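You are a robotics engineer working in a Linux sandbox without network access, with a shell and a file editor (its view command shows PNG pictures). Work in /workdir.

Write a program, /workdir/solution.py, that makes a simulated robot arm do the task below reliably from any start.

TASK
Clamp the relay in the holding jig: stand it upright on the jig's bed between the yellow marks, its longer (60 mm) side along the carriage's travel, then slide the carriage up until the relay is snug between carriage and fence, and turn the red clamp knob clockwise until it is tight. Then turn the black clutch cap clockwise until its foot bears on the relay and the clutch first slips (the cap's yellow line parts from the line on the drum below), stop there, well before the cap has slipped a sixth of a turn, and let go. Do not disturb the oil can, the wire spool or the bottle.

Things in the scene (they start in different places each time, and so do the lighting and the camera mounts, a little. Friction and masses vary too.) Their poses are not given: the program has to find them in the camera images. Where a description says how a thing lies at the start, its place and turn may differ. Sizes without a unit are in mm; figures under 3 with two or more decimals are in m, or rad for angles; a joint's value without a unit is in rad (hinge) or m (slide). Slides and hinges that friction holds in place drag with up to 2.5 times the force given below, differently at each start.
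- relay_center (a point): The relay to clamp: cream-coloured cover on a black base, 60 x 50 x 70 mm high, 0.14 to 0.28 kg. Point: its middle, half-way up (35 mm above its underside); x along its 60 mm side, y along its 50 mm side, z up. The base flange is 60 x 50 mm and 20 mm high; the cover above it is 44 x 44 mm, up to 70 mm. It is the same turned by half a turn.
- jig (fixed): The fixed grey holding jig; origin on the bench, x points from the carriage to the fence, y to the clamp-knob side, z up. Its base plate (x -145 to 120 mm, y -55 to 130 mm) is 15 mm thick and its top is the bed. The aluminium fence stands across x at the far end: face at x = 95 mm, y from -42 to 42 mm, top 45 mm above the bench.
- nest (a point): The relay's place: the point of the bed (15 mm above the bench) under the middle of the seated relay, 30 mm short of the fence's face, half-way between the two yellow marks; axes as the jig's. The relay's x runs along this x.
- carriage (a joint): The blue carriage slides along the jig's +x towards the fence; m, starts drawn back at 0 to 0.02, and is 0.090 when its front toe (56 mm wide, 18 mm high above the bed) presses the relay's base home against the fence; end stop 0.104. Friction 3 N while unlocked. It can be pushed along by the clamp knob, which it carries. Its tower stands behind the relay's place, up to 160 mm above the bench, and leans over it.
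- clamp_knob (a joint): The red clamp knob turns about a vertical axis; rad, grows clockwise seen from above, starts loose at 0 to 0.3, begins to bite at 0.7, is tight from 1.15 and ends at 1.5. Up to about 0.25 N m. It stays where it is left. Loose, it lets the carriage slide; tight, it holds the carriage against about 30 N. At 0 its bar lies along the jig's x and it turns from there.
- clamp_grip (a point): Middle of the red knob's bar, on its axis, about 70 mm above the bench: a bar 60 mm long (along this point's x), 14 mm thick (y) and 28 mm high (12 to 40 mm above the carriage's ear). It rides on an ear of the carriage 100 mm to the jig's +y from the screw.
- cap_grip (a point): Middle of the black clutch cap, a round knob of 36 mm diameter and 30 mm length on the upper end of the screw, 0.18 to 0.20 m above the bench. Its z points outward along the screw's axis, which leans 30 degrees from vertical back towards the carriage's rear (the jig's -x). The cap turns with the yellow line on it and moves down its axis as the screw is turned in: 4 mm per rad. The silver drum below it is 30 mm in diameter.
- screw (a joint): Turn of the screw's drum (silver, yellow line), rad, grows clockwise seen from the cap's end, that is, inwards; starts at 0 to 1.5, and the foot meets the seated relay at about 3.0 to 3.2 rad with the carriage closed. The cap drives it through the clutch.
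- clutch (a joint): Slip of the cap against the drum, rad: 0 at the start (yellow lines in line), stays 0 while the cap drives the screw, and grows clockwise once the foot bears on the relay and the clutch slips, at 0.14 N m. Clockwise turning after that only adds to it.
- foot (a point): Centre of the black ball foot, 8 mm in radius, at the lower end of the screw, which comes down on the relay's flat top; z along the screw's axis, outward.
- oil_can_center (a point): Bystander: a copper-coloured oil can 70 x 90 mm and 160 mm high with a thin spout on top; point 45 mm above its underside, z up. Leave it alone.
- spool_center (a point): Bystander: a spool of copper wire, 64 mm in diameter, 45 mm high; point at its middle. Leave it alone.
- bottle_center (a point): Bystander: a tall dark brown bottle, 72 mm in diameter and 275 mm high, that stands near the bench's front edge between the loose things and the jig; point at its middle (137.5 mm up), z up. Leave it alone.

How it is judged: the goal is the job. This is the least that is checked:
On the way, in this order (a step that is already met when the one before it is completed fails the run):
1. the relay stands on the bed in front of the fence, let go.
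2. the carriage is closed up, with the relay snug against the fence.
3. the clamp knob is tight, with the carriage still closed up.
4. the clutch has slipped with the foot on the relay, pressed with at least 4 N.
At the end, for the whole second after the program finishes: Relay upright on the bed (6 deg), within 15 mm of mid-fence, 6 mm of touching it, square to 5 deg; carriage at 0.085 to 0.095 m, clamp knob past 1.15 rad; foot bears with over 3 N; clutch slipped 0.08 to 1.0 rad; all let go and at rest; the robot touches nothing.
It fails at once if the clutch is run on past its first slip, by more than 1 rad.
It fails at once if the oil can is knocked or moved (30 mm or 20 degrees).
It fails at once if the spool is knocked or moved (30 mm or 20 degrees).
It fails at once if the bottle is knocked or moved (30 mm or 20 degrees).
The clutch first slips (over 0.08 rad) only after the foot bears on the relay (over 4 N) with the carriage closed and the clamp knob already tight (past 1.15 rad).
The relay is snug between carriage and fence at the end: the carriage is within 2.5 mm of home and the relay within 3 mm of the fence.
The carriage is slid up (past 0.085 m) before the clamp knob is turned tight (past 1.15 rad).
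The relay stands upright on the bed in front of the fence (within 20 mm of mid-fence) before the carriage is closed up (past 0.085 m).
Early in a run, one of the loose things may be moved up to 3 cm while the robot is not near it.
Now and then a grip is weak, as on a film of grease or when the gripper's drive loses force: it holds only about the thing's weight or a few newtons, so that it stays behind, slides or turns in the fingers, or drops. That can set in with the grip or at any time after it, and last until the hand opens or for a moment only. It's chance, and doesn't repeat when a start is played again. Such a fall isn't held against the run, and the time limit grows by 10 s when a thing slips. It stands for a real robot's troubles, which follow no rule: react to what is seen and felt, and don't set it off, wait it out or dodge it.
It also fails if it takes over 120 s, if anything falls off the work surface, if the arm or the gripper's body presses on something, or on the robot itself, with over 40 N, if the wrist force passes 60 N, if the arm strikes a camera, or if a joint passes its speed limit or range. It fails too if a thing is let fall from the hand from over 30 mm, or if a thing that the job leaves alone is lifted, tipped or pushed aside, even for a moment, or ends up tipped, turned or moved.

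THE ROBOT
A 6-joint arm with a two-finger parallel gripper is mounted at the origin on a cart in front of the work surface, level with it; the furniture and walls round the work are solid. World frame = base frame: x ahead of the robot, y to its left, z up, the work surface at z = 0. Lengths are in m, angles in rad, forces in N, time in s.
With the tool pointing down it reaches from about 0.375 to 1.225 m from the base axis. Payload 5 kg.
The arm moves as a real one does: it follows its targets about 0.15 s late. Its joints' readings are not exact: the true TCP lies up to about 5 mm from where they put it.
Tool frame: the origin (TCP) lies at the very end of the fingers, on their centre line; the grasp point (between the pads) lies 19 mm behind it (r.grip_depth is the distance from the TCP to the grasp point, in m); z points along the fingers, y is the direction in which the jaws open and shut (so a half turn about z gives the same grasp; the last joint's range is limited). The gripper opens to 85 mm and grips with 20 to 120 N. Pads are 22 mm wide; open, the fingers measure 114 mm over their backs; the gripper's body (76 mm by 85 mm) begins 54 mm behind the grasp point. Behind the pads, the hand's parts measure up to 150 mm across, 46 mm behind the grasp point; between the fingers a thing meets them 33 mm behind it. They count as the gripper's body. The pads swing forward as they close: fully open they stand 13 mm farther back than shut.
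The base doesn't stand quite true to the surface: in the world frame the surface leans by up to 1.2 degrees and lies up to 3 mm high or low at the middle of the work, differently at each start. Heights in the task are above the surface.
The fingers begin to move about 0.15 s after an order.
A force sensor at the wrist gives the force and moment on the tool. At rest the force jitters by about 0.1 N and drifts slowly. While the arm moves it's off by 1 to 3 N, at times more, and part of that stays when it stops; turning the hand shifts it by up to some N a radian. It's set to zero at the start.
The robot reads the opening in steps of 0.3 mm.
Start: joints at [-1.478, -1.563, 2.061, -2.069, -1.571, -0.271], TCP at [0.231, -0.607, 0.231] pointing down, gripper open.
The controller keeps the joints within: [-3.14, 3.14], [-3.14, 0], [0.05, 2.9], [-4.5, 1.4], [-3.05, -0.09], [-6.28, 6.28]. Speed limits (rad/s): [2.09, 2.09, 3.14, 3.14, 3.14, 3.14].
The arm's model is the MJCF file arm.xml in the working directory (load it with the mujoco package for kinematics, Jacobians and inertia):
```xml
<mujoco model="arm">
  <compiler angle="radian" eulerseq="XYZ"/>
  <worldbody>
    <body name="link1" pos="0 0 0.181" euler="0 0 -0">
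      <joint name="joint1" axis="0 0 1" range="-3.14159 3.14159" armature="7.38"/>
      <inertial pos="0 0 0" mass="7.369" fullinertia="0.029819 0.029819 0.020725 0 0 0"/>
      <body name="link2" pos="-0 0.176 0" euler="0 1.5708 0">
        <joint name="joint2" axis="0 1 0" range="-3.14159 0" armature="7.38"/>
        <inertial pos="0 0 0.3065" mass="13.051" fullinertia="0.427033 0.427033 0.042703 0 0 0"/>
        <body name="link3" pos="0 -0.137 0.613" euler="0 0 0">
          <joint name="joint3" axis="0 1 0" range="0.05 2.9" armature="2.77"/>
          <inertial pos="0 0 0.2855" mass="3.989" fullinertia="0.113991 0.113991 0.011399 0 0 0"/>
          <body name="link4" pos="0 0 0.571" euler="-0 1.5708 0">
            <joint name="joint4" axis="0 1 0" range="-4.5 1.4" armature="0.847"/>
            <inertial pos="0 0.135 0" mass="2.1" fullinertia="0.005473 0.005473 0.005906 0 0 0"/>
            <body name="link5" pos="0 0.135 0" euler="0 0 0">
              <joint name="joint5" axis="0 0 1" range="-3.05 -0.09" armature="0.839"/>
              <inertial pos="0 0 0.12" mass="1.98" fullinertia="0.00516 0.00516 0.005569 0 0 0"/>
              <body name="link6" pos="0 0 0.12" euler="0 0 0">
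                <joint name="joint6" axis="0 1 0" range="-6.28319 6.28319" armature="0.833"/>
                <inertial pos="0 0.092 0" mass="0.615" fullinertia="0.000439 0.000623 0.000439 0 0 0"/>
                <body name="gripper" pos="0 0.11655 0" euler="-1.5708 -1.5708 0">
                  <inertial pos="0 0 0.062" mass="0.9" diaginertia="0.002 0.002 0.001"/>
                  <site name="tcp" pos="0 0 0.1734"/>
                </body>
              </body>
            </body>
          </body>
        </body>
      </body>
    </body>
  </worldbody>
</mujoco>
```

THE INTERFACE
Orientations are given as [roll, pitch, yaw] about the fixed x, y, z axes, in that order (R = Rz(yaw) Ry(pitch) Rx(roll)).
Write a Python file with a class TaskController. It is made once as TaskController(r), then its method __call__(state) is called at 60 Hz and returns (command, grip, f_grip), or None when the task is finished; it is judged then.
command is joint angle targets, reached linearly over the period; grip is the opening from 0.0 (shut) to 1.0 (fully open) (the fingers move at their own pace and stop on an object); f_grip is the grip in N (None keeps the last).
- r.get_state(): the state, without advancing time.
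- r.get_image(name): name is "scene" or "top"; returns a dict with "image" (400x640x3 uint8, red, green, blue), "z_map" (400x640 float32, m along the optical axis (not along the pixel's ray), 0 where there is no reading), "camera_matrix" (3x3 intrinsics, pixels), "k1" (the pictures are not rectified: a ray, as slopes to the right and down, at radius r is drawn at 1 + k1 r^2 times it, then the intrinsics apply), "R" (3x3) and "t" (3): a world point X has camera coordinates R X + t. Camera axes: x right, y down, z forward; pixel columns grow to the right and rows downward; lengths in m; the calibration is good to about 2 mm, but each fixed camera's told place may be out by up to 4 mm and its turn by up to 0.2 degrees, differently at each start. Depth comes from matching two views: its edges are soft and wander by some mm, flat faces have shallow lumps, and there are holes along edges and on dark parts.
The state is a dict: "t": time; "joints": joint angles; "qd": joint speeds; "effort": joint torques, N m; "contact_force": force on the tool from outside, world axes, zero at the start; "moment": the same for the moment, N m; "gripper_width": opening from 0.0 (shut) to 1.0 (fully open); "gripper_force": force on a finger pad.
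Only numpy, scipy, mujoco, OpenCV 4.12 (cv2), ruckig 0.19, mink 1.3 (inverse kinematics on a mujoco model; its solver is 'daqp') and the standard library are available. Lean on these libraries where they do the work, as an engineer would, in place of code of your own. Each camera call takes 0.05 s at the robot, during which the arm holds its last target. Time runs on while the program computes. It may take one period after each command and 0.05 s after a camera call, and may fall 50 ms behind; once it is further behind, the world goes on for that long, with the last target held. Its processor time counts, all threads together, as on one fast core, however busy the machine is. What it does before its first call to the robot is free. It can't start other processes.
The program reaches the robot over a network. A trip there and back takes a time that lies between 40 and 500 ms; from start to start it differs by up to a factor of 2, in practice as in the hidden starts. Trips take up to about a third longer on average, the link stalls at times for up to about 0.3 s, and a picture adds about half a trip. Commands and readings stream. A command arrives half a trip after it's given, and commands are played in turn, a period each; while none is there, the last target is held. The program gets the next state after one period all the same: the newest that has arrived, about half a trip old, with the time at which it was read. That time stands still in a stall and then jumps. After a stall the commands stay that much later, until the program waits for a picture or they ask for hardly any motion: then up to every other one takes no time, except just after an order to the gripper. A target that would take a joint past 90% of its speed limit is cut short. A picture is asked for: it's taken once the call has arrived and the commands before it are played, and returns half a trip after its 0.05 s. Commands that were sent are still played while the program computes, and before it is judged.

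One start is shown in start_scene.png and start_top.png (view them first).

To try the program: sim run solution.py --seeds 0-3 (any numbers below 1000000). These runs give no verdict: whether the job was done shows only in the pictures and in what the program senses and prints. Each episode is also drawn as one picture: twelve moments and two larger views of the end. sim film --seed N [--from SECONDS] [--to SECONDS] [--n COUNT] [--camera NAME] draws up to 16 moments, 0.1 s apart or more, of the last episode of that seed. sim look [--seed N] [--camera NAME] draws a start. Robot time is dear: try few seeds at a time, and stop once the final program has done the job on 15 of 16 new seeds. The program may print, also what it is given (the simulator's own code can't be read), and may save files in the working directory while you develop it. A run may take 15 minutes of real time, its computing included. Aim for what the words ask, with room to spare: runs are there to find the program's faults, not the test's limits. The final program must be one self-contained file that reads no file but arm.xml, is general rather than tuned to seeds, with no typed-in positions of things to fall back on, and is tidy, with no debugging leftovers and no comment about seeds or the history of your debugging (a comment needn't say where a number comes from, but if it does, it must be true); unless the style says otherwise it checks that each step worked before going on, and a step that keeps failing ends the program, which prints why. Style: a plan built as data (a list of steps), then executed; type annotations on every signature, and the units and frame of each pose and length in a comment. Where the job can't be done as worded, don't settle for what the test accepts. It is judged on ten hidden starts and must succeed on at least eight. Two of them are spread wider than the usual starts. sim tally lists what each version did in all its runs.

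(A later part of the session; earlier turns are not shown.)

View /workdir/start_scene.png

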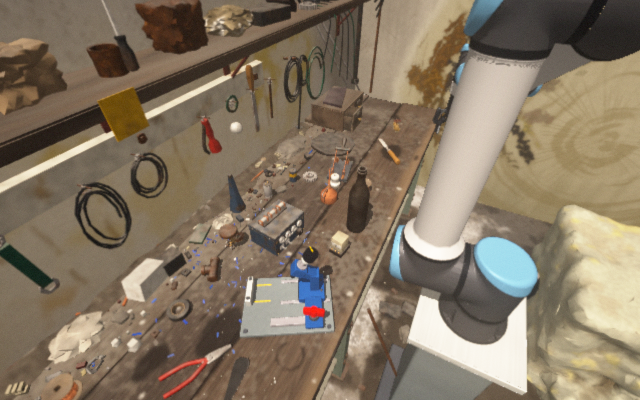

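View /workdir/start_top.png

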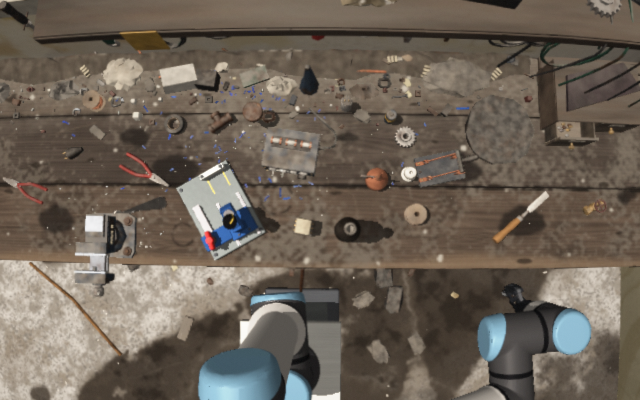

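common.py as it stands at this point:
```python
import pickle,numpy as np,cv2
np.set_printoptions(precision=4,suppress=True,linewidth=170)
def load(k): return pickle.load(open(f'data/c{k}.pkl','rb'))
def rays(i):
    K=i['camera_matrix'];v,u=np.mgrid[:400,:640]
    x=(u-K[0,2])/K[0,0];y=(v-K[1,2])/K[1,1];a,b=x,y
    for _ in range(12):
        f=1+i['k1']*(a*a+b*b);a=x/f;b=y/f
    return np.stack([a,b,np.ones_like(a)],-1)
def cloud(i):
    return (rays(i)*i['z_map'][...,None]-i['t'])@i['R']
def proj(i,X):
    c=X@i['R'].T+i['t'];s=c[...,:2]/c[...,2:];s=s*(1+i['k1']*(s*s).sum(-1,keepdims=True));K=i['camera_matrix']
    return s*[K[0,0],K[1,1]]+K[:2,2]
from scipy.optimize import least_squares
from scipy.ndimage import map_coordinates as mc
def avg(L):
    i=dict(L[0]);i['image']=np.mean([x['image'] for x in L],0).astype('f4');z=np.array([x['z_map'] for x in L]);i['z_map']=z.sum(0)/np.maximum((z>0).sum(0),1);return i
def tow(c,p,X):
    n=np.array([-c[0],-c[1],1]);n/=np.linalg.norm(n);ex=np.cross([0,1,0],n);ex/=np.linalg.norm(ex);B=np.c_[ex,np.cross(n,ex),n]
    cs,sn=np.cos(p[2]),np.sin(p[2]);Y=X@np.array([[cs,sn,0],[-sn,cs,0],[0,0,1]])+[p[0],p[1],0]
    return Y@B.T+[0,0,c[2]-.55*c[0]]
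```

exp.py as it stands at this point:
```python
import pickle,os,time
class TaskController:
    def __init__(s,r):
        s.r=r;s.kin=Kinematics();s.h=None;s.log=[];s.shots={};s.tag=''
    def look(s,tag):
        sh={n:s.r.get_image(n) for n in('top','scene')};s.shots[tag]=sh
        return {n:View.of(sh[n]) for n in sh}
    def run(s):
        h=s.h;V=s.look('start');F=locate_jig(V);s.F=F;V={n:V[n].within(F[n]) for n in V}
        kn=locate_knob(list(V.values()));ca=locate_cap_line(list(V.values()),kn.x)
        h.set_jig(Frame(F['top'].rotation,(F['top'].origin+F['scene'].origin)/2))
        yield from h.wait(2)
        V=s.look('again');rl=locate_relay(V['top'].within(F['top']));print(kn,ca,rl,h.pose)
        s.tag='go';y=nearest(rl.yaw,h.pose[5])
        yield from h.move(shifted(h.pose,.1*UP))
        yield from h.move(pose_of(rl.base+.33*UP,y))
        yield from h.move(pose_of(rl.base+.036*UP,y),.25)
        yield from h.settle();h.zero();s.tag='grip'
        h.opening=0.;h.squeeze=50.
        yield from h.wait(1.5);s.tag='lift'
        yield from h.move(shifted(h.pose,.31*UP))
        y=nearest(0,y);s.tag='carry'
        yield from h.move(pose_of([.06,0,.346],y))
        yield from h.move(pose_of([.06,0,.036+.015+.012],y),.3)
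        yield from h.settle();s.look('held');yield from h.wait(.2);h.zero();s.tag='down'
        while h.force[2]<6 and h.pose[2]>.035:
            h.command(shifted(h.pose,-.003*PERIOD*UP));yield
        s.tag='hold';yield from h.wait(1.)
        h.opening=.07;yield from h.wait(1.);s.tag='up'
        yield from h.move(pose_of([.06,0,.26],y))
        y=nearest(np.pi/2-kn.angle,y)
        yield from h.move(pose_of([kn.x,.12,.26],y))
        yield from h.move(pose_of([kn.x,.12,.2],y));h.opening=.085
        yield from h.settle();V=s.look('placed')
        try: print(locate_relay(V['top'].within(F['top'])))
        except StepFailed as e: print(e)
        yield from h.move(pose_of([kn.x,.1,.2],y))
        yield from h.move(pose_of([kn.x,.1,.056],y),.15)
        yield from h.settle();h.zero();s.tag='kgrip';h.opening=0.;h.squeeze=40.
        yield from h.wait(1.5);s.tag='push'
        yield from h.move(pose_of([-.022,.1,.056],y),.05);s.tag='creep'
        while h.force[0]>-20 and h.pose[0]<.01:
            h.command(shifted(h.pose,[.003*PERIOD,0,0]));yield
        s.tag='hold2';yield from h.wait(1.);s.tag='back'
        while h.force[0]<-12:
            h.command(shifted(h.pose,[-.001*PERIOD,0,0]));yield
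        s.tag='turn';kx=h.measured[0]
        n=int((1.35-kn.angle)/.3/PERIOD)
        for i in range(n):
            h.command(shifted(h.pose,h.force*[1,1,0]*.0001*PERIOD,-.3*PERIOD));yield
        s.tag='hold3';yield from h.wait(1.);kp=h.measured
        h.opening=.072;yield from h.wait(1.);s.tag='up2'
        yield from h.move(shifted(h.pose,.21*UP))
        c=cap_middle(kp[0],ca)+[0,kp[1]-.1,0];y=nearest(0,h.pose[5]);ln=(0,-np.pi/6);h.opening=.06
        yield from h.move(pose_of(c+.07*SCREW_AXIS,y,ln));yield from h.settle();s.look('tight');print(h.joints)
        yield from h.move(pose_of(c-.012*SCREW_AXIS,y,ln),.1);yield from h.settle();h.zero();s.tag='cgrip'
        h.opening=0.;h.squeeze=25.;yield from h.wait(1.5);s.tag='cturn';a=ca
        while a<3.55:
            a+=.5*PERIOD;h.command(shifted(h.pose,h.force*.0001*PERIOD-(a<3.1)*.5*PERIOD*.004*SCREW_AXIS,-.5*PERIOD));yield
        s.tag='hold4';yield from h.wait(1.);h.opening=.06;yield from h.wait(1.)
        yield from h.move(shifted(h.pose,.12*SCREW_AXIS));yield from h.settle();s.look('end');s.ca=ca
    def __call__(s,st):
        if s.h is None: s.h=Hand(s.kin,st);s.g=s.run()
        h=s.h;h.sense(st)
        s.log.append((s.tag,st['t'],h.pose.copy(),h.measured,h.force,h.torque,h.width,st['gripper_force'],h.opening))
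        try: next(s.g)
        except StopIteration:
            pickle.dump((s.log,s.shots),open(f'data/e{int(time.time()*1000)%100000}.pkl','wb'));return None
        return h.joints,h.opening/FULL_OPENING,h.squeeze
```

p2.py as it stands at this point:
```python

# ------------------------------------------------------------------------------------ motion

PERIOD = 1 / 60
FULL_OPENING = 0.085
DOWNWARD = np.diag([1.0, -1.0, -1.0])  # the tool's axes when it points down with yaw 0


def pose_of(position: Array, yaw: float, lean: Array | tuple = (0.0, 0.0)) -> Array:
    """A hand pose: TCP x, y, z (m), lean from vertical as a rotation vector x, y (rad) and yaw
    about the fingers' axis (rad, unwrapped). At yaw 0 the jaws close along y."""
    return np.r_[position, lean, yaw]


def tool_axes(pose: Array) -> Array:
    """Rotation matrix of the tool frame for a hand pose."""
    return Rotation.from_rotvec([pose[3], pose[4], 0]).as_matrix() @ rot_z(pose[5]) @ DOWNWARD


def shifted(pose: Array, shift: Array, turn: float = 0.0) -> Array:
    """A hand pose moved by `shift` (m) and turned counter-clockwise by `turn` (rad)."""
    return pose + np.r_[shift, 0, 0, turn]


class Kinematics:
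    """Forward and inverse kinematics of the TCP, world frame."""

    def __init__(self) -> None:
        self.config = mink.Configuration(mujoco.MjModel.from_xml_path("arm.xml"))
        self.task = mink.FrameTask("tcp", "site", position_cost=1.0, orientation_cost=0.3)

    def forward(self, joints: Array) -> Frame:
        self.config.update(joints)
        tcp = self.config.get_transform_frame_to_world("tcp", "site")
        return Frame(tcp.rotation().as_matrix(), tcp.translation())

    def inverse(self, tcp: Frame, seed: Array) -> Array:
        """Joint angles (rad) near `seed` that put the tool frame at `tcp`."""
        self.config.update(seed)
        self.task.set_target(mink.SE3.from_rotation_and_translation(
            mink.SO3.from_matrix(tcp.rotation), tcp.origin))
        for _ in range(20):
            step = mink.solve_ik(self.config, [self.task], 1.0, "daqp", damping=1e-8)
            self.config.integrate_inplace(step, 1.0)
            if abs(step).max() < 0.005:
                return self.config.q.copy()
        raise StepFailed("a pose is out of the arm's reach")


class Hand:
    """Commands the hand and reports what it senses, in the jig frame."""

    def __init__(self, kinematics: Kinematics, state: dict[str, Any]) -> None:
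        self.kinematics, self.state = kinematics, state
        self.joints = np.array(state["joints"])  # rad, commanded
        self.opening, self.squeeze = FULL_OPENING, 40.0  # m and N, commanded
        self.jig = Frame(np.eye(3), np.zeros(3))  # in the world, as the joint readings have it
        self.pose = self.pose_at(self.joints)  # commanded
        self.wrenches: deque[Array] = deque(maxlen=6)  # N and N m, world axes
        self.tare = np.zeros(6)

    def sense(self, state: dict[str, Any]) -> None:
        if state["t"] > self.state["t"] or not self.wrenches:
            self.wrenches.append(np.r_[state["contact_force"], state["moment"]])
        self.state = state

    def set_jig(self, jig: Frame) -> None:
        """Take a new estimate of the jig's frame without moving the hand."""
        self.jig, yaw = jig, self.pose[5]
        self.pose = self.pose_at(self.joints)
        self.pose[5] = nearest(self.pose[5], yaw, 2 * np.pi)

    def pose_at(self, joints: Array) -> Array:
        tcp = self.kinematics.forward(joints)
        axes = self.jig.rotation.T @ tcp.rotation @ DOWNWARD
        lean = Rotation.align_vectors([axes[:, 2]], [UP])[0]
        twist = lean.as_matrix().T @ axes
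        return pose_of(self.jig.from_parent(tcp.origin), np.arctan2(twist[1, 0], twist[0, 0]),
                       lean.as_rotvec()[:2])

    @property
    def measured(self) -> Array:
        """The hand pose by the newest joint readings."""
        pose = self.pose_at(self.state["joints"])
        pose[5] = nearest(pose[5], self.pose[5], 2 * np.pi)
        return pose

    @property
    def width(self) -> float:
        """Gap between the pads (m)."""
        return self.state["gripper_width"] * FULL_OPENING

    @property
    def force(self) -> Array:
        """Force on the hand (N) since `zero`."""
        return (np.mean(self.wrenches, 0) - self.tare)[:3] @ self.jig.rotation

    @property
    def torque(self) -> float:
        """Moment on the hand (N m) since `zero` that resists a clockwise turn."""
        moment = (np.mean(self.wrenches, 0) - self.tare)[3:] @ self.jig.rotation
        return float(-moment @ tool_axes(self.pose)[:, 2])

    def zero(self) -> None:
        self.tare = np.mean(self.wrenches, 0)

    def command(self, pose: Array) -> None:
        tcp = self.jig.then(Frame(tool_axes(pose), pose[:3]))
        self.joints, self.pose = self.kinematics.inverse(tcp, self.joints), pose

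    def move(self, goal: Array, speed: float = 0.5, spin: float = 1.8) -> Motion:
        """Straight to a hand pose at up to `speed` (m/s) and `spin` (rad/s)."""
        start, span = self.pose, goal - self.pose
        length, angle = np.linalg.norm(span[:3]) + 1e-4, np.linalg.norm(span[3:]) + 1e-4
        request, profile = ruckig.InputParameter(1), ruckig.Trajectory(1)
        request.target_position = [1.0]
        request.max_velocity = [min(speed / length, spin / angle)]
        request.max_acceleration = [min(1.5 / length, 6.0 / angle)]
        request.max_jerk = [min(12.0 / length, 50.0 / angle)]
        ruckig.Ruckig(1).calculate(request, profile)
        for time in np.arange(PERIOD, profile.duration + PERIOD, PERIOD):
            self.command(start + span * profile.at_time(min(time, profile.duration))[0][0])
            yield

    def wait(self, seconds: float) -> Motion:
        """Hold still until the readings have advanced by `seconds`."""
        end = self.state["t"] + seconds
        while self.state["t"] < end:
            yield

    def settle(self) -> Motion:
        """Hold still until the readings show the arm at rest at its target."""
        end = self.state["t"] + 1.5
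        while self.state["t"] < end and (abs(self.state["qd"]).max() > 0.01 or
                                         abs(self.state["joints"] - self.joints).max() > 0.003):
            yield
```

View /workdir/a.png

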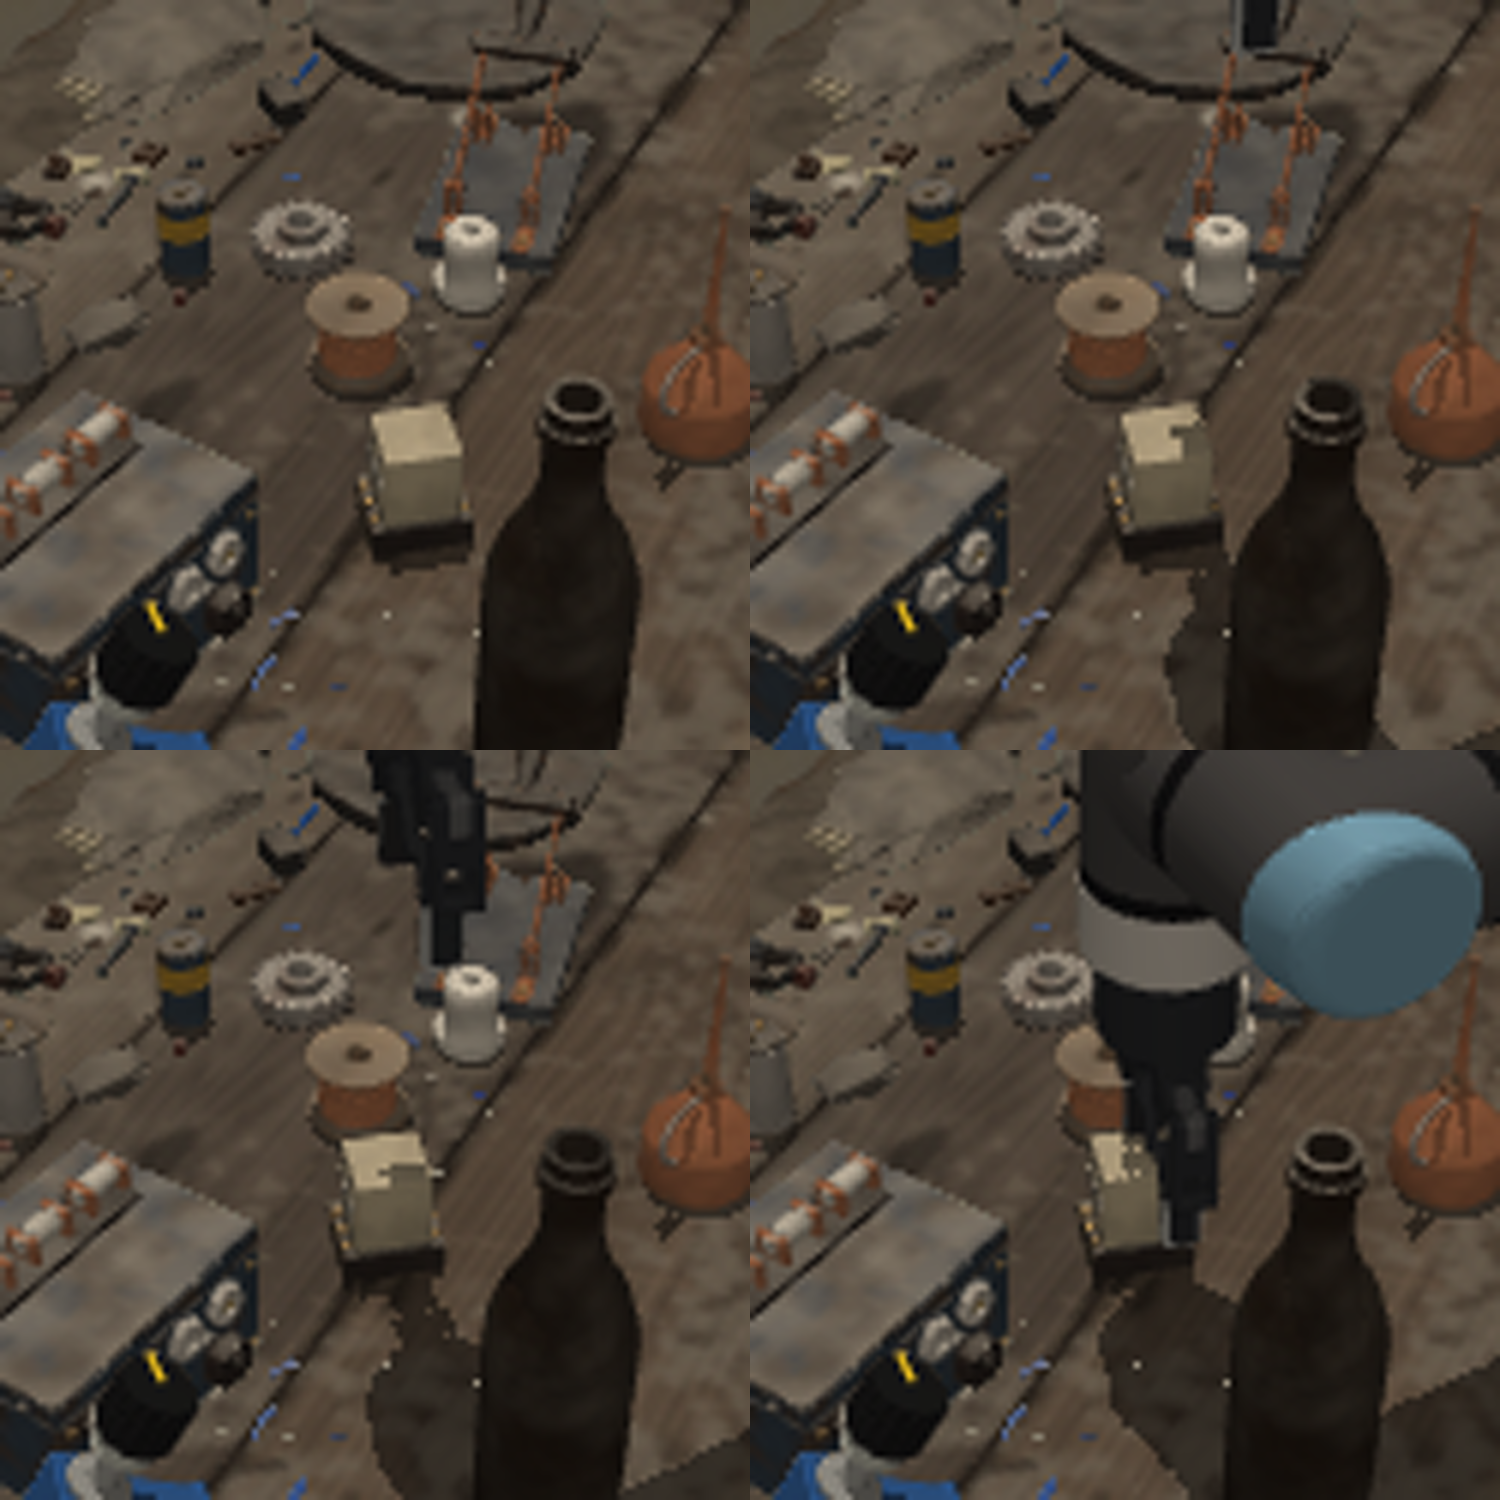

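```bash
cd /workdir; sed -i 's/yield from h.wait(2)/yield from h.wait(7)/' exp.py; cat p1.py p2.py exp.py > dev.py; sim run dev.py --seeds 1; ls -t data pics|head -8
cat > pl.py <<'E'
import sys,pickle,glob,os,numpy as np
np.set_printoptions(precision=2,suppress=True,linewidth=200)
f=sys.argv[1] if sys.argv[1]!='-' else max(glob.glob('data/e*'),key=os.path.getmtime)
log=pickle.load(open(f,'rb'))[0];n=int(sys.argv[2]);tags=sys.argv[3:]
for i,(tag,t,c,m,F,T,w,gf,o) in enumerate(log):
    if i%n==0 and (not tags or tag in tags): print(f'{tag:6s} {t:6.2f} c',*[f'{x*1e3:7.2f}' for x in c[:3]],f'{c[5]:6.3f} m',*[f'{x*1e3:7.2f}' for x in m[:3]],f'{m[5]:6.3f} F',*[f'{x:6.1f}' for x in F],f'T {T:6.3f} w {w*1e3:5.1f} g {gf:5.1f}')
E
python pl.py - 10 grip down hold kgrip push creep hold2 back
```

```text
seed 1: stopped at 11.78 s: the force at the wrist passed 60 N (11.78 s, 0.19 s of it while the program computed)
  peaks (forces smoothed over 0.04 s; joint_speed as a share of its limit): {'wrist_N': 78.62, 'joint_speed': 0.65}
  printed:
    Knob(x=np.float64(-0.09080717847284299), angle=np.float64(0.2875677905234587)) 1.506884151157605 Relay(base=array([-2.75752848e-01, -2.27009566e-01,  5.55111512e-17]), yaw=np.float64(-0.07329495948263808)) [-0.82508431 -0.32802568  0.23059444 -0.01113166 -0.00972572 -1.96165215]
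seed 1 drawn, picture: /workdir/pics/film_10_1.png
1 run
pics:
film_10_1.png
part_1_1.png
part_0_1.png
film_9_1.png

data:
res.pkl
Traceback (most recent call last):
  File "/workdir/pl.py", line 3, in <module>
    f=sys.argv[1] if sys.argv[1]!='-' else max(glob.glob('data/e*'),key=os.path.getmtime)
                                           ~~~^^^^^^^^^^^^^^^^^^^^^^^^^^^^^^^^^^^^^^^^^^^
ValueError: max() iterable argument is empty
```

```bash
cd /workdir; python - <<'E'
s=open('p2.py').read()
s=s.replace('''        raise StepFailed("a pose is out of the arm's reach")
''','''        raise StepFailed("a pose is out of the arm's reach")

    def spheres(self, joints: Array) -> Array:
        """Rows of centre x, y, z and radius (m, world frame) that cover the arm's links."""
        self.config.update(joints)
        shoulder, elbow, wrist1, wrist2, wrist3, flange = self.config.data.xpos[2:8]
        bulge = 0.2 * (wrist2 - wrist1)  # the wrist's housings reach past their joints
        offset = self.config.data.xmat[2].reshape(3, 3)[:, 1] * 0.137
        links = [(shoulder, elbow + offset, 0.075), (elbow + offset, elbow, 0.075),
                 (elbow, wrist1, 0.05), (wrist1 - bulge, wrist2 + bulge, 0.05),
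                 (wrist2, wrist3, 0.05), (wrist3 + 0.3 * (wrist3 - flange), flange, 0.05)]
        return np.vstack([np.linspace(np.append(a, radius), np.append(b, radius),
                                      int(np.linalg.norm(b - a) / 0.03) + 2)
                          for a, b, radius in links])


def hand_spheres(pose: Array, opening: float) -> Array:
    """Rows of centre x, y, z and radius (m) that cover the hand, opened by `opening` (m)."""
    pad = opening / 2
    finger = [(pad + 0.004, 0.016, 0.012), (pad + 0.004, 0.030, 0.012), (pad + 0.008, 0.046, 0.015),
              (pad + 0.018, 0.065, 0.017), (0.052, 0.088, 0.018), (0.052, 0.110, 0.018)]
    parts = np.array([(side * y, back, radius) for side in (-1, 1) for y, back, radius in finger]
                     + [(0.0, back, 0.046) for back in np.arange(0.11, 0.35, 0.035)])
    local = np.c_[np.zeros(len(parts)), parts[:, 0], -parts[:, 1]]
    return np.c_[local @ tool_axes(pose).T + pose[:3], parts[:, 2]]


def clearance(spheres: Array, columns: Array) -> float:
    """Least gap (m) between spheres and obstacles given as rows of x, y and top height (m)."""
    low, high = spheres[:, :3].min(0) - 0.15, spheres[:, :3].max(0) + 0.15
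    columns = columns[(columns > low).all(1) & (columns[:, :2] < high[:2]).all(1)]
    apart = spheres[:, None, :3] - columns
    apart[..., 2] = np.maximum(apart[..., 2], 0)
    return float((np.linalg.norm(apart, axis=2) - spheres[:, 3:]).min(initial=0.1))


def sight_gap(spheres: Array, point: Array, eye: Array) -> float:
    """Least gap (m) between spheres and the line from a point to a camera's eye."""
    line = (eye - point) / np.linalg.norm(eye - point)
    apart = spheres[:, :3] - point
    along = np.maximum(apart @ line, 0)
    return float((np.linalg.norm(apart - along[:, None] * line, axis=1) - spheres[:, 3]).min())


def map_obstacles(view: View, robot: Array) -> Array:
    """Rows of x, y and top height (m) of what stands on the bench, without the spheres `robot`."""
    hidden = np.zeros(view.depth.shape, np.uint8)
    for sphere in robot:
        size = view.intrinsics[0, 0] * sphere[3] / view.scene.to_parent(sphere[:3])[2]
        cv2.circle(hidden, tuple(int(x) for x in view.project(sphere[:3])), int(size) + 9, 1, -1)
    points = view.cloud(hidden == 0)
    points = points[(points[:, 2] > 0.02) & (np.linalg.norm(points[:, :2], axis=1) < 1.0)]
    # The depth rounds off the bottle's neck and misses the oil can's spout.
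    points[(points[:, 2] > 0.235) & (points[:, 2] < 0.275), 2] = 0.275
    red, green, blue = np.moveaxis(view.rgb, -1, 0)
    copper = (red > 1.4 * green) & (red < 2.3 * green) & (green > 1.15 * blue) & (hidden == 0)
    for blob in blobs(cv2.morphologyEx(copper.astype(np.uint8), cv2.MORPH_OPEN, np.ones((4, 4))), 100):
        can = view.on_level(np.argwhere(blob).mean(0)[::-1], 0.045)
        spout = [can + [x, y, 0.115] for x, y in product((-0.01, 0.01), repeat=2)]
        points = np.vstack([points, spout])
    points = points[np.argsort(-points[:, 2])]
    cells = np.round(points[:, :2] / 0.008) @ [1, 1000]
    return points[np.unique(cells, return_index=True)[1]]
''')
s=s.replace('''    def command(self, pose: Array) -> None:
        tcp = self.jig.then(Frame(tool_axes(pose), pose[:3]))
        self.joints, self.pose = self.kinematics.inverse(tcp, self.joints), pose
''','''    def joints_for(self, pose: Array) -> Array:
        tcp = self.jig.then(Frame(tool_axes(pose), pose[:3]))
        return self.kinematics.inverse(tcp, self.joints)

    def spheres(self, pose: Array, opening: float) -> Array:
        """Rows of centre x, y, z and radius (m) that cover the whole robot at a hand pose."""
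        arm = self.kinematics.spheres(self.joints_for(pose))
        arm[:, :3] = self.jig.from_parent(arm[:, :3])
        return np.vstack([arm, hand_spheres(pose, opening)])

    def command(self, pose: Array) -> None:
        self.joints, self.pose = self.joints_for(pose), pose
''')
open('p2.py','w').write(s)
s=open('exp.py').read()
s=s.replace('''        yield from h.wait(7)
''','''        top=V['top'];rl=locate_relay(top);obs=map_obstacles(top,h.spheres(h.pose,.085));y=nearest(rl.yaw,h.pose[5])
        t0=time.process_time()
        c=[np.array([r*np.cos(a),r*np.sin(a),z]) for r in(.09,.12,.15,.19) for z in(.12,.2) for a in np.arange(12)*np.pi/6]
        for o in sorted(c,key=np.linalg.norm):
            p=pose_of(rl.base+o,y)
            if sight_gap(hand_spheres(p,.085),rl.base,top.eye)<.035: continue
            sp=h.spheres(p,.085)
            if sight_gap(sp,rl.base,top.eye)>.035 and clearance(sp,obs)>.03: break
        print(o,time.process_time()-t0,len(obs))
        yield from h.move(shifted(h.pose,.1*UP))
        yield from h.move(pose_of([*p[:2],.33],y));yield from h.move(p);yield from h.settle()
''').replace('''        yield from h.move(shifted(h.pose,.1*UP))
        yield from h.move(pose_of(rl.base+.33*UP,y))
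''','''        yield from h.move(pose_of(rl.base+o[2]*UP,y))
''')
open('exp.py','w').write(s)
E
cat p1.py p2.py exp.py > dev.py; sim run dev.py --seeds 1; python pl.py - 10 grip down hold kgrip push creep hold2 back
```

```text
seed 1: stopped at 0.84 s: the program stopped with an error, or used up its computing time (0.84 s)
  peaks (forces smoothed over 0.04 s; joint_speed as a share of its limit): {'wrist_N': 0.04, 'joint_speed': 0.0}
  printed:
    Traceback (most recent call last):
      File "/workdir/dev.py", line 676, in __call__
        try: next(s.g)
             ~~~~^^^^^
      File "/workdir/dev.py", line 619, in run
        sp=h.spheres(p,.085)
      File "/workdir/dev.py", line 569, in spheres
        arm = self.kinematics.spheres(self.joints_for(pose))
                                      ~~~~~~~~~~~~~~~^^^^^^
      File "/workdir/dev.py", line 565, in joints_for
        return self.kinematics.inverse(tcp, self.joints)
               ~~~~~~~~~~~~~~~~~~~~~~~^^^^^^^^^^^^^^^^^^
      File "/workdir/dev.py", line 441, in inverse
        raise StepFailed("a pose is out of the arm's reach")
    program.StepFailed: a pose is out of the arm's reach
1 run
Traceback (most recent call last):
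  File "/workdir/pl.py", line 3, in <module>
    f=sys.argv[1] if sys.argv[1]!='-' else max(glob.glob('data/e*'),key=os.path.getmtime)
                                           ~~~^^^^^^^^^^^^^^^^^^^^^^^^^^^^^^^^^^^^^^^^^^^
ValueError: max() iterable argument is empty
```

```bash
cd /workdir; python - <<'E'
s=open('p2.py').read()
s=s.replace("for _ in range(20):","for _ in range(30):").replace("self.config.integrate_inplace(step, 1.0)","self.config.integrate_inplace(step, 0.4 / max(abs(step).max(), 0.4))")
open('p2.py','w').write(s)
E
cat > mock.py <<'E'
"""Kinematic smoke test on saved pictures."""
import sys,importlib,time
from common import *
mod=importlib.import_module(sys.argv[1])
for k in map(int,sys.argv[2:]):
    d=load(k)
    class R:
        grip_depth=.0187
        def get_image(s,n): return d[n][0]
        def get_state(s): return st
    st=dict(d['state']);c=mod.TaskController(R());t0=time.process_time();mx=0
    for i in range(7200):
        o=c(st)
        if o is None:break
        mx=np.maximum(mx,abs(o[0]-st['joints'])*60)
        st=dict(st,t=st['t']+1/60,joints=o[0],qd=o[0]*0,gripper_width=max(o[1],.044/.085),gripper_force=40*(o[1]==0))
    print(k,'t',st['t'],'cpu',time.process_time()-t0,mx)
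E
cat p1.py p2.py exp.py > dev.py; OMP_NUM_THREADS=1 python mock.py dev 1 && rm data/e* && sim run dev.py --seeds 1; python pl.py - 10 grip down hold kgrip push creep hold2 back
```

```text
[0.0779 0.045  0.12  ] 0.0065883720000000645 5676
Knob(x=np.float64(-0.09083307482726644), angle=np.float64(0.2876155461137435)) 1.5076278429213645 Relay(base=array([-0.2759, -0.227 ,  0.    ]), yaw=np.float64(-0.075567860648857)) [-0.198  -0.182   0.12   -0.     -0.     -3.2172]
Relay(base=array([-0.2759, -0.227 ,  0.    ]), yaw=np.float64(-0.075567860648857))
[-0.1861 -1.7662  2.3609 -2.4784 -1.1569  2.2697]
1 t 56.81666666666472 cpu 1.613205648 [0.9953 0.7297 0.7689 1.3269 1.1473 1.943 ]
seed 1: stopped at 34.95 s: the force at the wrist passed 60 N (34.95 s, 0.24 s of it while the program computed)
  peaks (forces smoothed over 0.04 s; joint_speed as a share of its limit): {'wrist_N': 60.07, 'joint_speed': 0.61}
  printed:
    [0.07794229 0.045      0.12      ] 0.004001220999999999 5686
    Knob(x=np.float64(-0.09080717847284299), angle=np.float64(0.2875677905234587)) 1.506884151157605 Relay(base=array([-2.66290488e-01, -2.50222748e-01,  5.55111512e-17]), yaw=np.float64(3.0508723593239724)) [-1.97856247e-01 -1.82013198e-01  1.20000000e-01  3.85185989e-34
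      3.85185989e-34 -3.21614866e+00]
    Relay(base=array([6.19778720e-02, 4.04038189e-03, 5.55111512e-17]), yaw=np.float64(3.130517935121776))
seed 1 drawn, picture: /workdir/pics/film_12_1.png
1 run
Traceback (most recent call last):
  File "/workdir/pl.py", line 3, in <module>
    f=sys.argv[1] if sys.argv[1]!='-' else max(glob.glob('data/e*'),key=os.path.getmtime)
                                           ~~~^^^^^^^^^^^^^^^^^^^^^^^^^^^^^^^^^^^^^^^^^^^
ValueError: max() iterable argument is empty
```

```bash
cd /workdir; python - <<'E'
s=open('exp.py').read()
s=s.replace("s.tag=''\n","s.tag='';s.f=open(f'data/e{time.time_ns()%10**9}.pkl','wb',buffering=0)\n")
s=s.replace("s.shots[tag]=sh","pickle.dump(('shot',tag,sh),s.f)").replace("s.log.append((s.tag,st['t'],h.pose.copy(),h.measured,h.force,h.torque,h.width,st['gripper_force'],h.opening))","pickle.dump((s.tag,st['t'],h.pose.copy(),h.measured,h.force,h.torque,h.width,st['gripper_force'],h.opening),s.f)")
s=s.replace("pickle.dump((s.log,s.shots),open(f'data/e{int(time.time()*1000)%100000}.pkl','wb'));","")
open('exp.py','w').write(s)
s=open('pl.py').read()
s=s.replace("log=pickle.load(open(f,'rb'))[0]","from common import readlog\nlog=readlog(f)[0]")
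open('pl.py','w').write(s)
E
cat >> common.py <<'E'
def readlog(f):
    f=open(f,'rb');L=[];S=[]
    try:
        while 1:
            x=pickle.load(f);(S if x[0]=='shot' else L).append(x)
    except (EOFError,pickle.UnpicklingError): pass
    return L,S
E
cat p1.py p2.py exp.py > dev.py; sim run dev.py --seeds 1|head -2; python pl.py - 10 grip down hold kgrip push creep hold2 back turn
```

View /workdir/pics/film_12_1.png

```text
seed 1: stopped at 34.91 s: the force at the wrist passed 60 N (34.91 s, 0.28 s of it while the program computed)
  peaks (forces smoothed over 0.04 s; joint_speed as a share of its limit): {'wrist_N': 60.0, 'joint_speed': 0.61}
grip     7.46 c -266.28 -250.22   36.00 -3.231 m -266.31 -250.17   36.09 -3.231 F    0.0   -0.0    0.0 T -0.001 w  85.1 g   0.0
grip     7.63 c -266.28 -250.22   36.00 -3.231 m -266.30 -250.21   35.99 -3.231 F    0.0    0.1    0.1 T  0.000 w  85.1 g   0.0
grip     7.75 c -266.28 -250.22   36.00 -3.231 m -266.30 -250.25   36.00 -3.231 F    0.0    0.0    0.1 T  0.000 w  85.1 g   0.0
grip     7.97 c -266.28 -250.22   36.00 -3.231 m -266.29 -250.22   36.00 -3.231 F    0.1   -0.0    0.1 T -0.003 w  71.7 g   0.0
grip     8.13 c -266.28 -250.22   36.00 -3.231 m -266.27 -250.33   36.07 -3.231 F   -0.2   -1.0    0.9 T -0.000 w  47.4 g   0.0
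grip     8.28 c -266.28 -250.22   36.00 -3.231 m -266.18 -250.53   36.26 -3.231 F    0.5   -0.3    3.5 T  0.006 w  44.4 g  52.0
grip     8.45 c -266.28 -250.22   36.00 -3.231 m -266.20 -250.56   36.29 -3.231 F    0.4   -0.2    3.5 T  0.005 w  44.4 g  52.0
grip     8.60 c -266.28 -250.22   36.00 -3.231 m -266.20 -250.52   36.28 -3.231 F    0.4   -0.2    3.6 T  0.005 w  44.4 g  52.0
grip     8.80 c -266.28 -250.22   36.00 -3.231 m -266.18 -250.53   36.27 -3.231 F    0.4   -0.2    3.6 T  0.005 w  44.4 g  52.0
down    14.05 c   60.00    0.00   62.50 -3.142 m   59.86    0.12   62.81 -3.142 F    0.0   -0.0    0.0 T -0.003 w  44.4 g  51.5
down    14.25 c   60.00    0.00   62.00 -3.142 m   59.85    0.11   62.77 -3.142 F   -0.0   -0.1    0.1 T -0.000 w  44.4 g  51.5
down    14.42 c   60.00    0.00   61.50 -3.142 m   59.85    0.10   62.41 -3.142 F   -0.1   -0.0    0.1 T -0.002 w  44.4 g  51.5
down    14.57 c   60.00    0.00   61.00 -3.142 m   59.85    0.11   62.03 -3.142 F   -0.1    0.2   -0.1 T -0.003 w  44.4 g  51.5
down    14.74 c   60.00    0.00   60.50 -3.142 m   59.86    0.12   61.48 -3.142 F   -0.1    0.0    0.0 T -0.001 w  44.4 g  51.5
down    14.91 c   60.00    0.00   60.00 -3.142 m   59.84    0.12   60.95 -3.142 F   -0.1    0.0    0.1 T -0.003 w  44.4 g  51.5
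down    15.07 c   60.00    0.00   59.50 -3.142 m   59.87    0.12   60.46 -3.142 F   -0.1    0.0    0.0 T -0.003 w  44.4 g  51.5
down    15.25 c   60.00    0.00   59.00 -3.142 m   59.85    0.13   59.91 -3.142 F   -0.1    0.1   -0.1 T -0.003 w  44.4 g  51.5
down    15.42 c   60.00    0.00   58.50 -3.142 m   59.87    0.11   59.48 -3.142 F   -0.1   -0.0   -0.1 T -0.002 w  44.4 g  51.5
down    15.53 c   60.00    0.00   58.00 -3.142 m   59.85    0.13   59.10 -3.142 F   -0.1   -0.0   -0.0 T -0.002 w  44.4 g  51.5
down    15.75 c   60.00    0.00   57.50 -3.142 m   59.83    0.10   58.42 -3.142 F   -0.1    0.1   -0.2 T -0.002 w  44.4 g  51.5
down    15.92 c   60.00    0.00   57.00 -3.142 m   59.85    0.12   57.95 -3.142 F   -0.1    0.1   -0.1 T -0.003 w  44.4 g  51.5
down    16.08 c   60.00    0.00   56.50 -3.142 m   59.84    0.12   57.45 -3.142 F   -0.2    0.1   -0.1 T -0.002 w  44.4 g  51.5
down    16.25 c   60.00    0.00   56.00 -3.142 m   59.84    0.12   56.91 -3.142 F   -0.2    0.2   -0.0 T -0.003 w  44.4 g  51.5
down    16.40 c   60.00    0.00   55.50 -3.142 m   59.87    0.11   56.49 -3.142 F   -0.2    0.1   -0.0 T -0.003 w  44.4 g  51.5
down    16.58 c   60.00    0.00   55.00 -3.142 m   59.85    0.11   55.88 -3.142 F   -0.3    0.1   -0.1 T -0.003 w  44.4 g  51.5
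down    16.75 c   60.00    0.00   54.50 -3.142 m   59.84    0.10   55.41 -3.142 F   -0.2    0.2    0.1 T -0.004 w  44.4 g  51.5
down    16.91 c   60.00    0.00   54.00 -3.142 m   59.84    0.12   54.97 -3.142 F   -0.2    0.1   -0.0 T -0.006 w  44.4 g  51.5
down    17.07 c   60.00    0.00   53.50 -3.142 m   59.85    0.12   54.47 -3.142 F   -0.2    0.1    0.1 T -0.002 w  44.4 g  51.5
down    17.25 c   60.00    0.00   53.00 -3.142 m   59.84    0.12   53.95 -3.142 F   -0.1    0.1    0.0 T -0.006 w  44.4 g  51.5
down    17.42 c   60.00    0.00   52.50 -3.142 m   59.85    0.12   53.45 -3.142 F   -0.1    0.1   -0.1 T -0.005 w  44.4 g  51.5
down    17.58 c   60.00    0.00   52.00 -3.142 m   59.85    0.11   52.93 -3.142 F   -0.0    0.1    0.0 T -0.004 w  44.4 g  51.5
down    17.74 c   60.00    0.00   51.50 -3.142 m   59.83    0.12   52.45 -3.142 F    0.0    0.2   -0.1 T -0.005 w  44.4 g  51.5
down    17.90 c   60.00    0.00   51.00 -3.142 m   59.85    0.10   52.03 -3.142 F    0.1    0.1    0.0 T -0.008 w  44.4 g  51.5
down    18.05 c   60.00    0.00   50.50 -3.142 m   59.84    0.13   51.53 -3.142 F    0.0    0.2    0.0 T -0.006 w  44.4 g  51.5
down    18.24 c   60.00    0.00   50.00 -3.142 m   59.85    0.11   50.96 -3.142 F   -0.0    0.1    0.1 T -0.004 w  44.4 g  51.5
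down    18.40 c   60.00    0.00   49.50 -3.142 m   59.96    0.03   50.69 -3.142 F   -0.5    0.4    3.1 T -0.003 w  44.4 g  51.6
hold    18.57 c   60.00    0.00   49.25 -3.142 m   60.28   -0.20   50.56 -3.142 F   -1.9    1.2    9.8 T  0.001 w  44.4 g  52.4
hold    18.73 c   60.00    0.00   49.25 -3.142 m   60.52   -0.40   50.51 -3.142 F   -2.9    1.7   14.9 T  0.013 w  44.4 g  53.0
hold    18.91 c   60.00    0.00   49.25 -3.142 m   60.79   -0.57   50.44 -3.142 F   -3.7    2.2   20.8 T  0.014 w  44.4 g  53.8
hold    19.07 c   60.00    0.00   49.25 -3.142 m   60.82   -0.58   50.42 -3.142 F   -3.9    2.3   21.4 T  0.011 w  44.4 g  53.8
hold    19.23 c   60.00    0.00   49.25 -3.142 m   60.81   -0.59   50.41 -3.142 F   -3.9    2.2   21.3 T  0.014 w  44.4 g  53.8
hold    19.40 c   60.00    0.00   49.25 -3.142 m   60.83   -0.61   50.44 -3.142 F   -4.0    2.3   21.4 T  0.011 w  44.4 g  53.8
hold    19.58 c   60.00    0.00   49.25 -3.142 m   60.81   -0.60   50.43 -3.142 F   -3.9    2.2   21.4 T  0.011 w  44.4 g  53.8
hold    19.75 c   60.00    0.00   49.25 -3.142 m   60.82   -0.58   50.43 -3.142 F   -4.0    2.3   21.4 T  0.012 w  44.4 g  53.8
hold    19.92 c   60.00    0.00   49.25 -3.142 m   60.57   -0.44   50.10 -3.142 F   -2.6    1.5   15.1 T  0.008 w  47.8 g   0.0
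hold    20.08 c   60.00    0.00   49.25 -3.142 m   60.00    0.01   49.29 -3.142 F   -0.1    0.1    2.4 T -0.002 w  69.6 g   0.0
hold    20.24 c   60.00    0.00   49.25 -3.142 m   59.99    0.00   49.24 -3.142 F   -0.0    0.0    2.4 T -0.002 w  70.0 g   0.0
hold    20.41 c   60.00    0.00   49.25 -3.142 m   60.01    0.02   49.25 -3.142 F   -0.1   -0.0    2.4 T -0.004 w  70.0 g   0.0
kgrip   26.77 c  -90.81  100.00   56.00 -1.858 m  -90.81  100.01   56.00 -1.858 F   -0.1    0.0    0.3 T -0.000 w  85.1 g   0.0
kgrip   26.93 c  -90.81  100.00   56.00 -1.858 m  -90.81   99.99   56.00 -1.858 F   -0.1   -0.0    0.3 T -0.002 w  85.1 g   0.0
kgrip   27.07 c  -90.81  100.00   56.00 -1.858 m  -90.79   99.97   56.02 -1.858 F    0.0    0.0    0.3 T -0.001 w  77.4 g   0.0
kgrip   27.27 c  -90.81  100.00   56.00 -1.858 m  -90.35   99.69   56.49 -1.858 F   -0.4    2.5   14.1 T -0.093 w  59.2 g  45.5
kgrip   27.43 c  -90.81  100.00   56.00 -1.858 m  -90.35   99.72   56.49 -1.858 F   -1.4    2.4   11.6 T -0.094 w  59.2 g  45.4
kgrip   27.61 c  -90.81  100.00   56.00 -1.858 m  -90.34   99.70   56.50 -1.858 F   -1.4    2.4   11.5 T -0.095 w  59.2 g  45.4
kgrip   27.77 c  -90.81  100.00   56.00 -1.858 m  -90.34   99.70   56.50 -1.858 F   -1.4    2.4   11.5 T -0.092 w  59.2 g  45.4
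kgrip   27.93 c  -90.81  100.00   56.00 -1.858 m  -90.35   99.70   56.50 -1.858 F   -1.3    2.5   11.4 T -0.094 w  59.2 g  45.4
push    28.11 c  -90.80  100.00   56.00 -1.858 m  -90.34   99.71   56.51 -1.858 F   -1.3    2.4   11.5 T -0.095 w  59.2 g  45.4
push    28.27 c  -84.88  100.00   56.00 -1.858 m  -90.34   99.70   56.51 -1.858 F   -1.3    2.4   11.5 T -0.098 w  59.2 g  45.4
push    28.44 c  -76.56  100.00   56.00 -1.858 m  -90.26   99.73   56.47 -1.858 F   -2.4    2.4   12.3 T -0.101 w  59.2 g  45.5
push    28.59 c  -68.23  100.00   56.00 -1.858 m  -87.03   99.74   56.46 -1.858 F   -7.4    2.9   17.4 T -0.096 w  59.2 g  46.0
push    28.77 c  -59.91  100.00   56.00 -1.858 m  -79.89   99.74   56.46 -1.858 F   -7.5    3.6   17.4 T -0.100 w  59.2 g  46.0
push    28.94 c  -51.59  100.00   56.00 -1.858 m  -71.31   99.79   56.44 -1.858 F   -7.3    4.0   17.6 T -0.119 w  59.2 g  46.0
push    29.10 c  -43.27  100.00   56.00 -1.858 m  -63.41   99.80   56.45 -1.858 F   -7.1    4.2   17.5 T -0.131 w  59.2 g  46.0
push    29.27 c  -34.95  100.00   56.00 -1.858 m  -55.06   99.82   56.48 -1.858 F   -7.4    5.0   17.4 T -0.135 w  59.2 g  46.0
push    29.43 c  -26.63  100.00   56.00 -1.858 m  -46.74   99.86   56.48 -1.858 F   -7.1    5.2   17.8 T -0.137 w  59.2 g  46.0
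push    29.60 c  -22.00  100.00   56.00 -1.858 m  -38.42   99.87   56.49 -1.858 F   -7.1    5.1   17.8 T -0.136 w  59.2 g  46.1
creep   29.77 c  -21.50  100.00   56.00 -1.858 m  -30.10   99.89   56.47 -1.858 F   -7.2    5.7   17.9 T -0.138 w  59.2 g  46.1
creep   29.94 c  -21.00  100.00   56.00 -1.858 m  -23.04   99.93   56.49 -1.858 F   -6.3    6.0   17.5 T -0.136 w  59.2 g  46.1
creep   30.11 c  -20.50  100.00   56.00 -1.858 m  -21.44   99.93   56.50 -1.858 F   -6.9    5.9   18.0 T -0.137 w  59.2 g  46.1
creep   30.27 c  -20.00  100.00   56.00 -1.858 m  -20.85   99.94   56.49 -1.858 F   -7.1    5.9   17.9 T -0.125 w  59.2 g  46.1
creep   30.43 c  -19.50  100.00   56.00 -1.858 m  -20.40   99.95   56.48 -1.858 F   -6.9    5.9   17.8 T -0.116 w  59.2 g  46.1
creep   30.60 c  -19.00  100.00   56.00 -1.858 m  -19.89   99.95   56.48 -1.858 F   -6.9    5.9   17.9 T -0.114 w  59.2 g  46.1
creep   30.77 c  -18.50  100.00   56.00 -1.858 m  -19.38   99.96   56.49 -1.858 F   -6.9    6.0   17.9 T -0.114 w  59.2 g  46.1
creep   30.92 c  -18.00  100.00   56.00 -1.858 m  -18.93   99.95   56.49 -1.858 F   -7.0    5.9   17.9 T -0.115 w  59.2 g  46.1
creep   31.10 c  -17.50  100.00   56.00 -1.858 m  -18.38   99.94   56.49 -1.858 F   -6.9    5.9   17.8 T -0.117 w  59.2 g  46.1
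creep   31.26 c  -17.00  100.00   56.00 -1.858 m  -17.96   99.95   56.49 -1.858 F   -6.9    6.0   17.9 T -0.119 w  59.2 g  46.1
creep   31.44 c  -16.50  100.00   56.00 -1.858 m  -17.35   99.96   56.48 -1.858 F   -7.0    5.9   18.0 T -0.118 w  59.2 g  46.1
creep   31.60 c  -16.00  100.00   56.00 -1.858 m  -16.88   99.96   56.48 -1.858 F   -7.1    5.9   17.9 T -0.119 w  59.2 g  46.1
creep   31.77 c  -15.50  100.00   56.00 -1.858 m  -16.34   99.95   56.49 -1.858 F   -7.1    6.1   17.9 T -0.122 w  59.2 g  46.1
creep   31.90 c  -15.00  100.00   56.00 -1.858 m  -16.04   99.95   56.49 -1.858 F   -7.1    6.1   17.9 T -0.122 w  59.2 g  46.1
creep   32.06 c  -14.50  100.00   56.00 -1.858 m  -15.50   99.96   56.49 -1.858 F   -7.1    6.1   17.9 T -0.122 w  59.2 g  46.1
creep   32.27 c  -14.00  100.00   56.00 -1.858 m  -14.90   99.97   56.47 -1.858 F   -7.4    6.1   18.1 T -0.124 w  59.2 g  46.1
creep   32.44 c  -13.50  100.00   56.00 -1.858 m  -14.37   99.96   56.48 -1.858 F   -7.6    6.2   18.4 T -0.125 w  59.2 g  46.2
creep   32.61 c  -13.00  100.00   56.00 -1.858 m  -13.91   99.96   56.46 -1.858 F   -7.7    6.3   18.5 T -0.129 w  59.2 g  46.2
creep   32.73 c  -12.50  100.00   56.00 -1.858 m  -13.54   99.96   56.48 -1.858 F   -7.8    6.3   18.5 T -0.126 w  59.2 g  46.2
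creep   32.94 c  -12.00  100.00   56.00 -1.858 m  -12.86   99.95   56.49 -1.858 F   -7.7    6.3   18.7 T -0.129 w  59.2 g  46.2
creep   33.11 c  -11.50  100.00   56.00 -1.858 m  -12.37   99.96   56.50 -1.858 F   -7.8    6.3   18.6 T -0.127 w  59.2 g  46.2
creep   33.26 c  -11.00  100.00   56.00 -1.858 m  -11.97   99.97   56.49 -1.858 F   -7.8    6.2   18.6 T -0.130 w  59.2 g  46.2
creep   33.44 c  -10.50  100.00   56.00 -1.858 m  -11.46   99.97   56.49 -1.858 F   -7.8    6.3   18.6 T -0.130 w  59.2 g  46.2
creep   33.61 c  -10.00  100.00   56.00 -1.858 m  -10.88   99.97   56.48 -1.858 F   -7.8    6.5   18.6 T -0.131 w  59.2 g  46.2
creep   33.76 c   -9.50  100.00   56.00 -1.858 m  -10.42   99.97   56.48 -1.858 F   -7.7    6.4   18.5 T -0.133 w  59.2 g  46.2
creep   33.94 c   -9.00  100.00   56.00 -1.858 m   -9.83   99.99   56.48 -1.858 F   -7.7    6.4   18.4 T -0.133 w  59.2 g  46.2
creep   34.11 c   -8.50  100.00   56.00 -1.858 m   -9.40   99.97   56.49 -1.858 F   -7.8    6.3   18.4 T -0.130 w  59.2 g  46.2
creep   34.27 c   -8.00  100.00   56.00 -1.858 m   -9.05   99.96   56.46 -1.858 F  -10.1    6.5   20.6 T -0.142 w  59.2 g  46.7
creep   34.44 c   -7.50  100.00   56.00 -1.858 m   -8.87  100.00   56.40 -1.858 F  -18.9    7.2   28.6 T -0.172 w  59.2 g  47.7
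hold2   34.61 c   -7.40  100.00   56.00 -1.858 m   -8.70  100.01   56.36 -1.858 F  -25.7    7.7   34.9 T -0.189 w  59.2 g  48.6
hold2   34.77 c   -7.40  100.00   56.00 -1.858 m   -8.56  100.04   56.29 -1.859 F  -34.2    8.4   42.6 T -0.215 w  59.2 g  49.4
```

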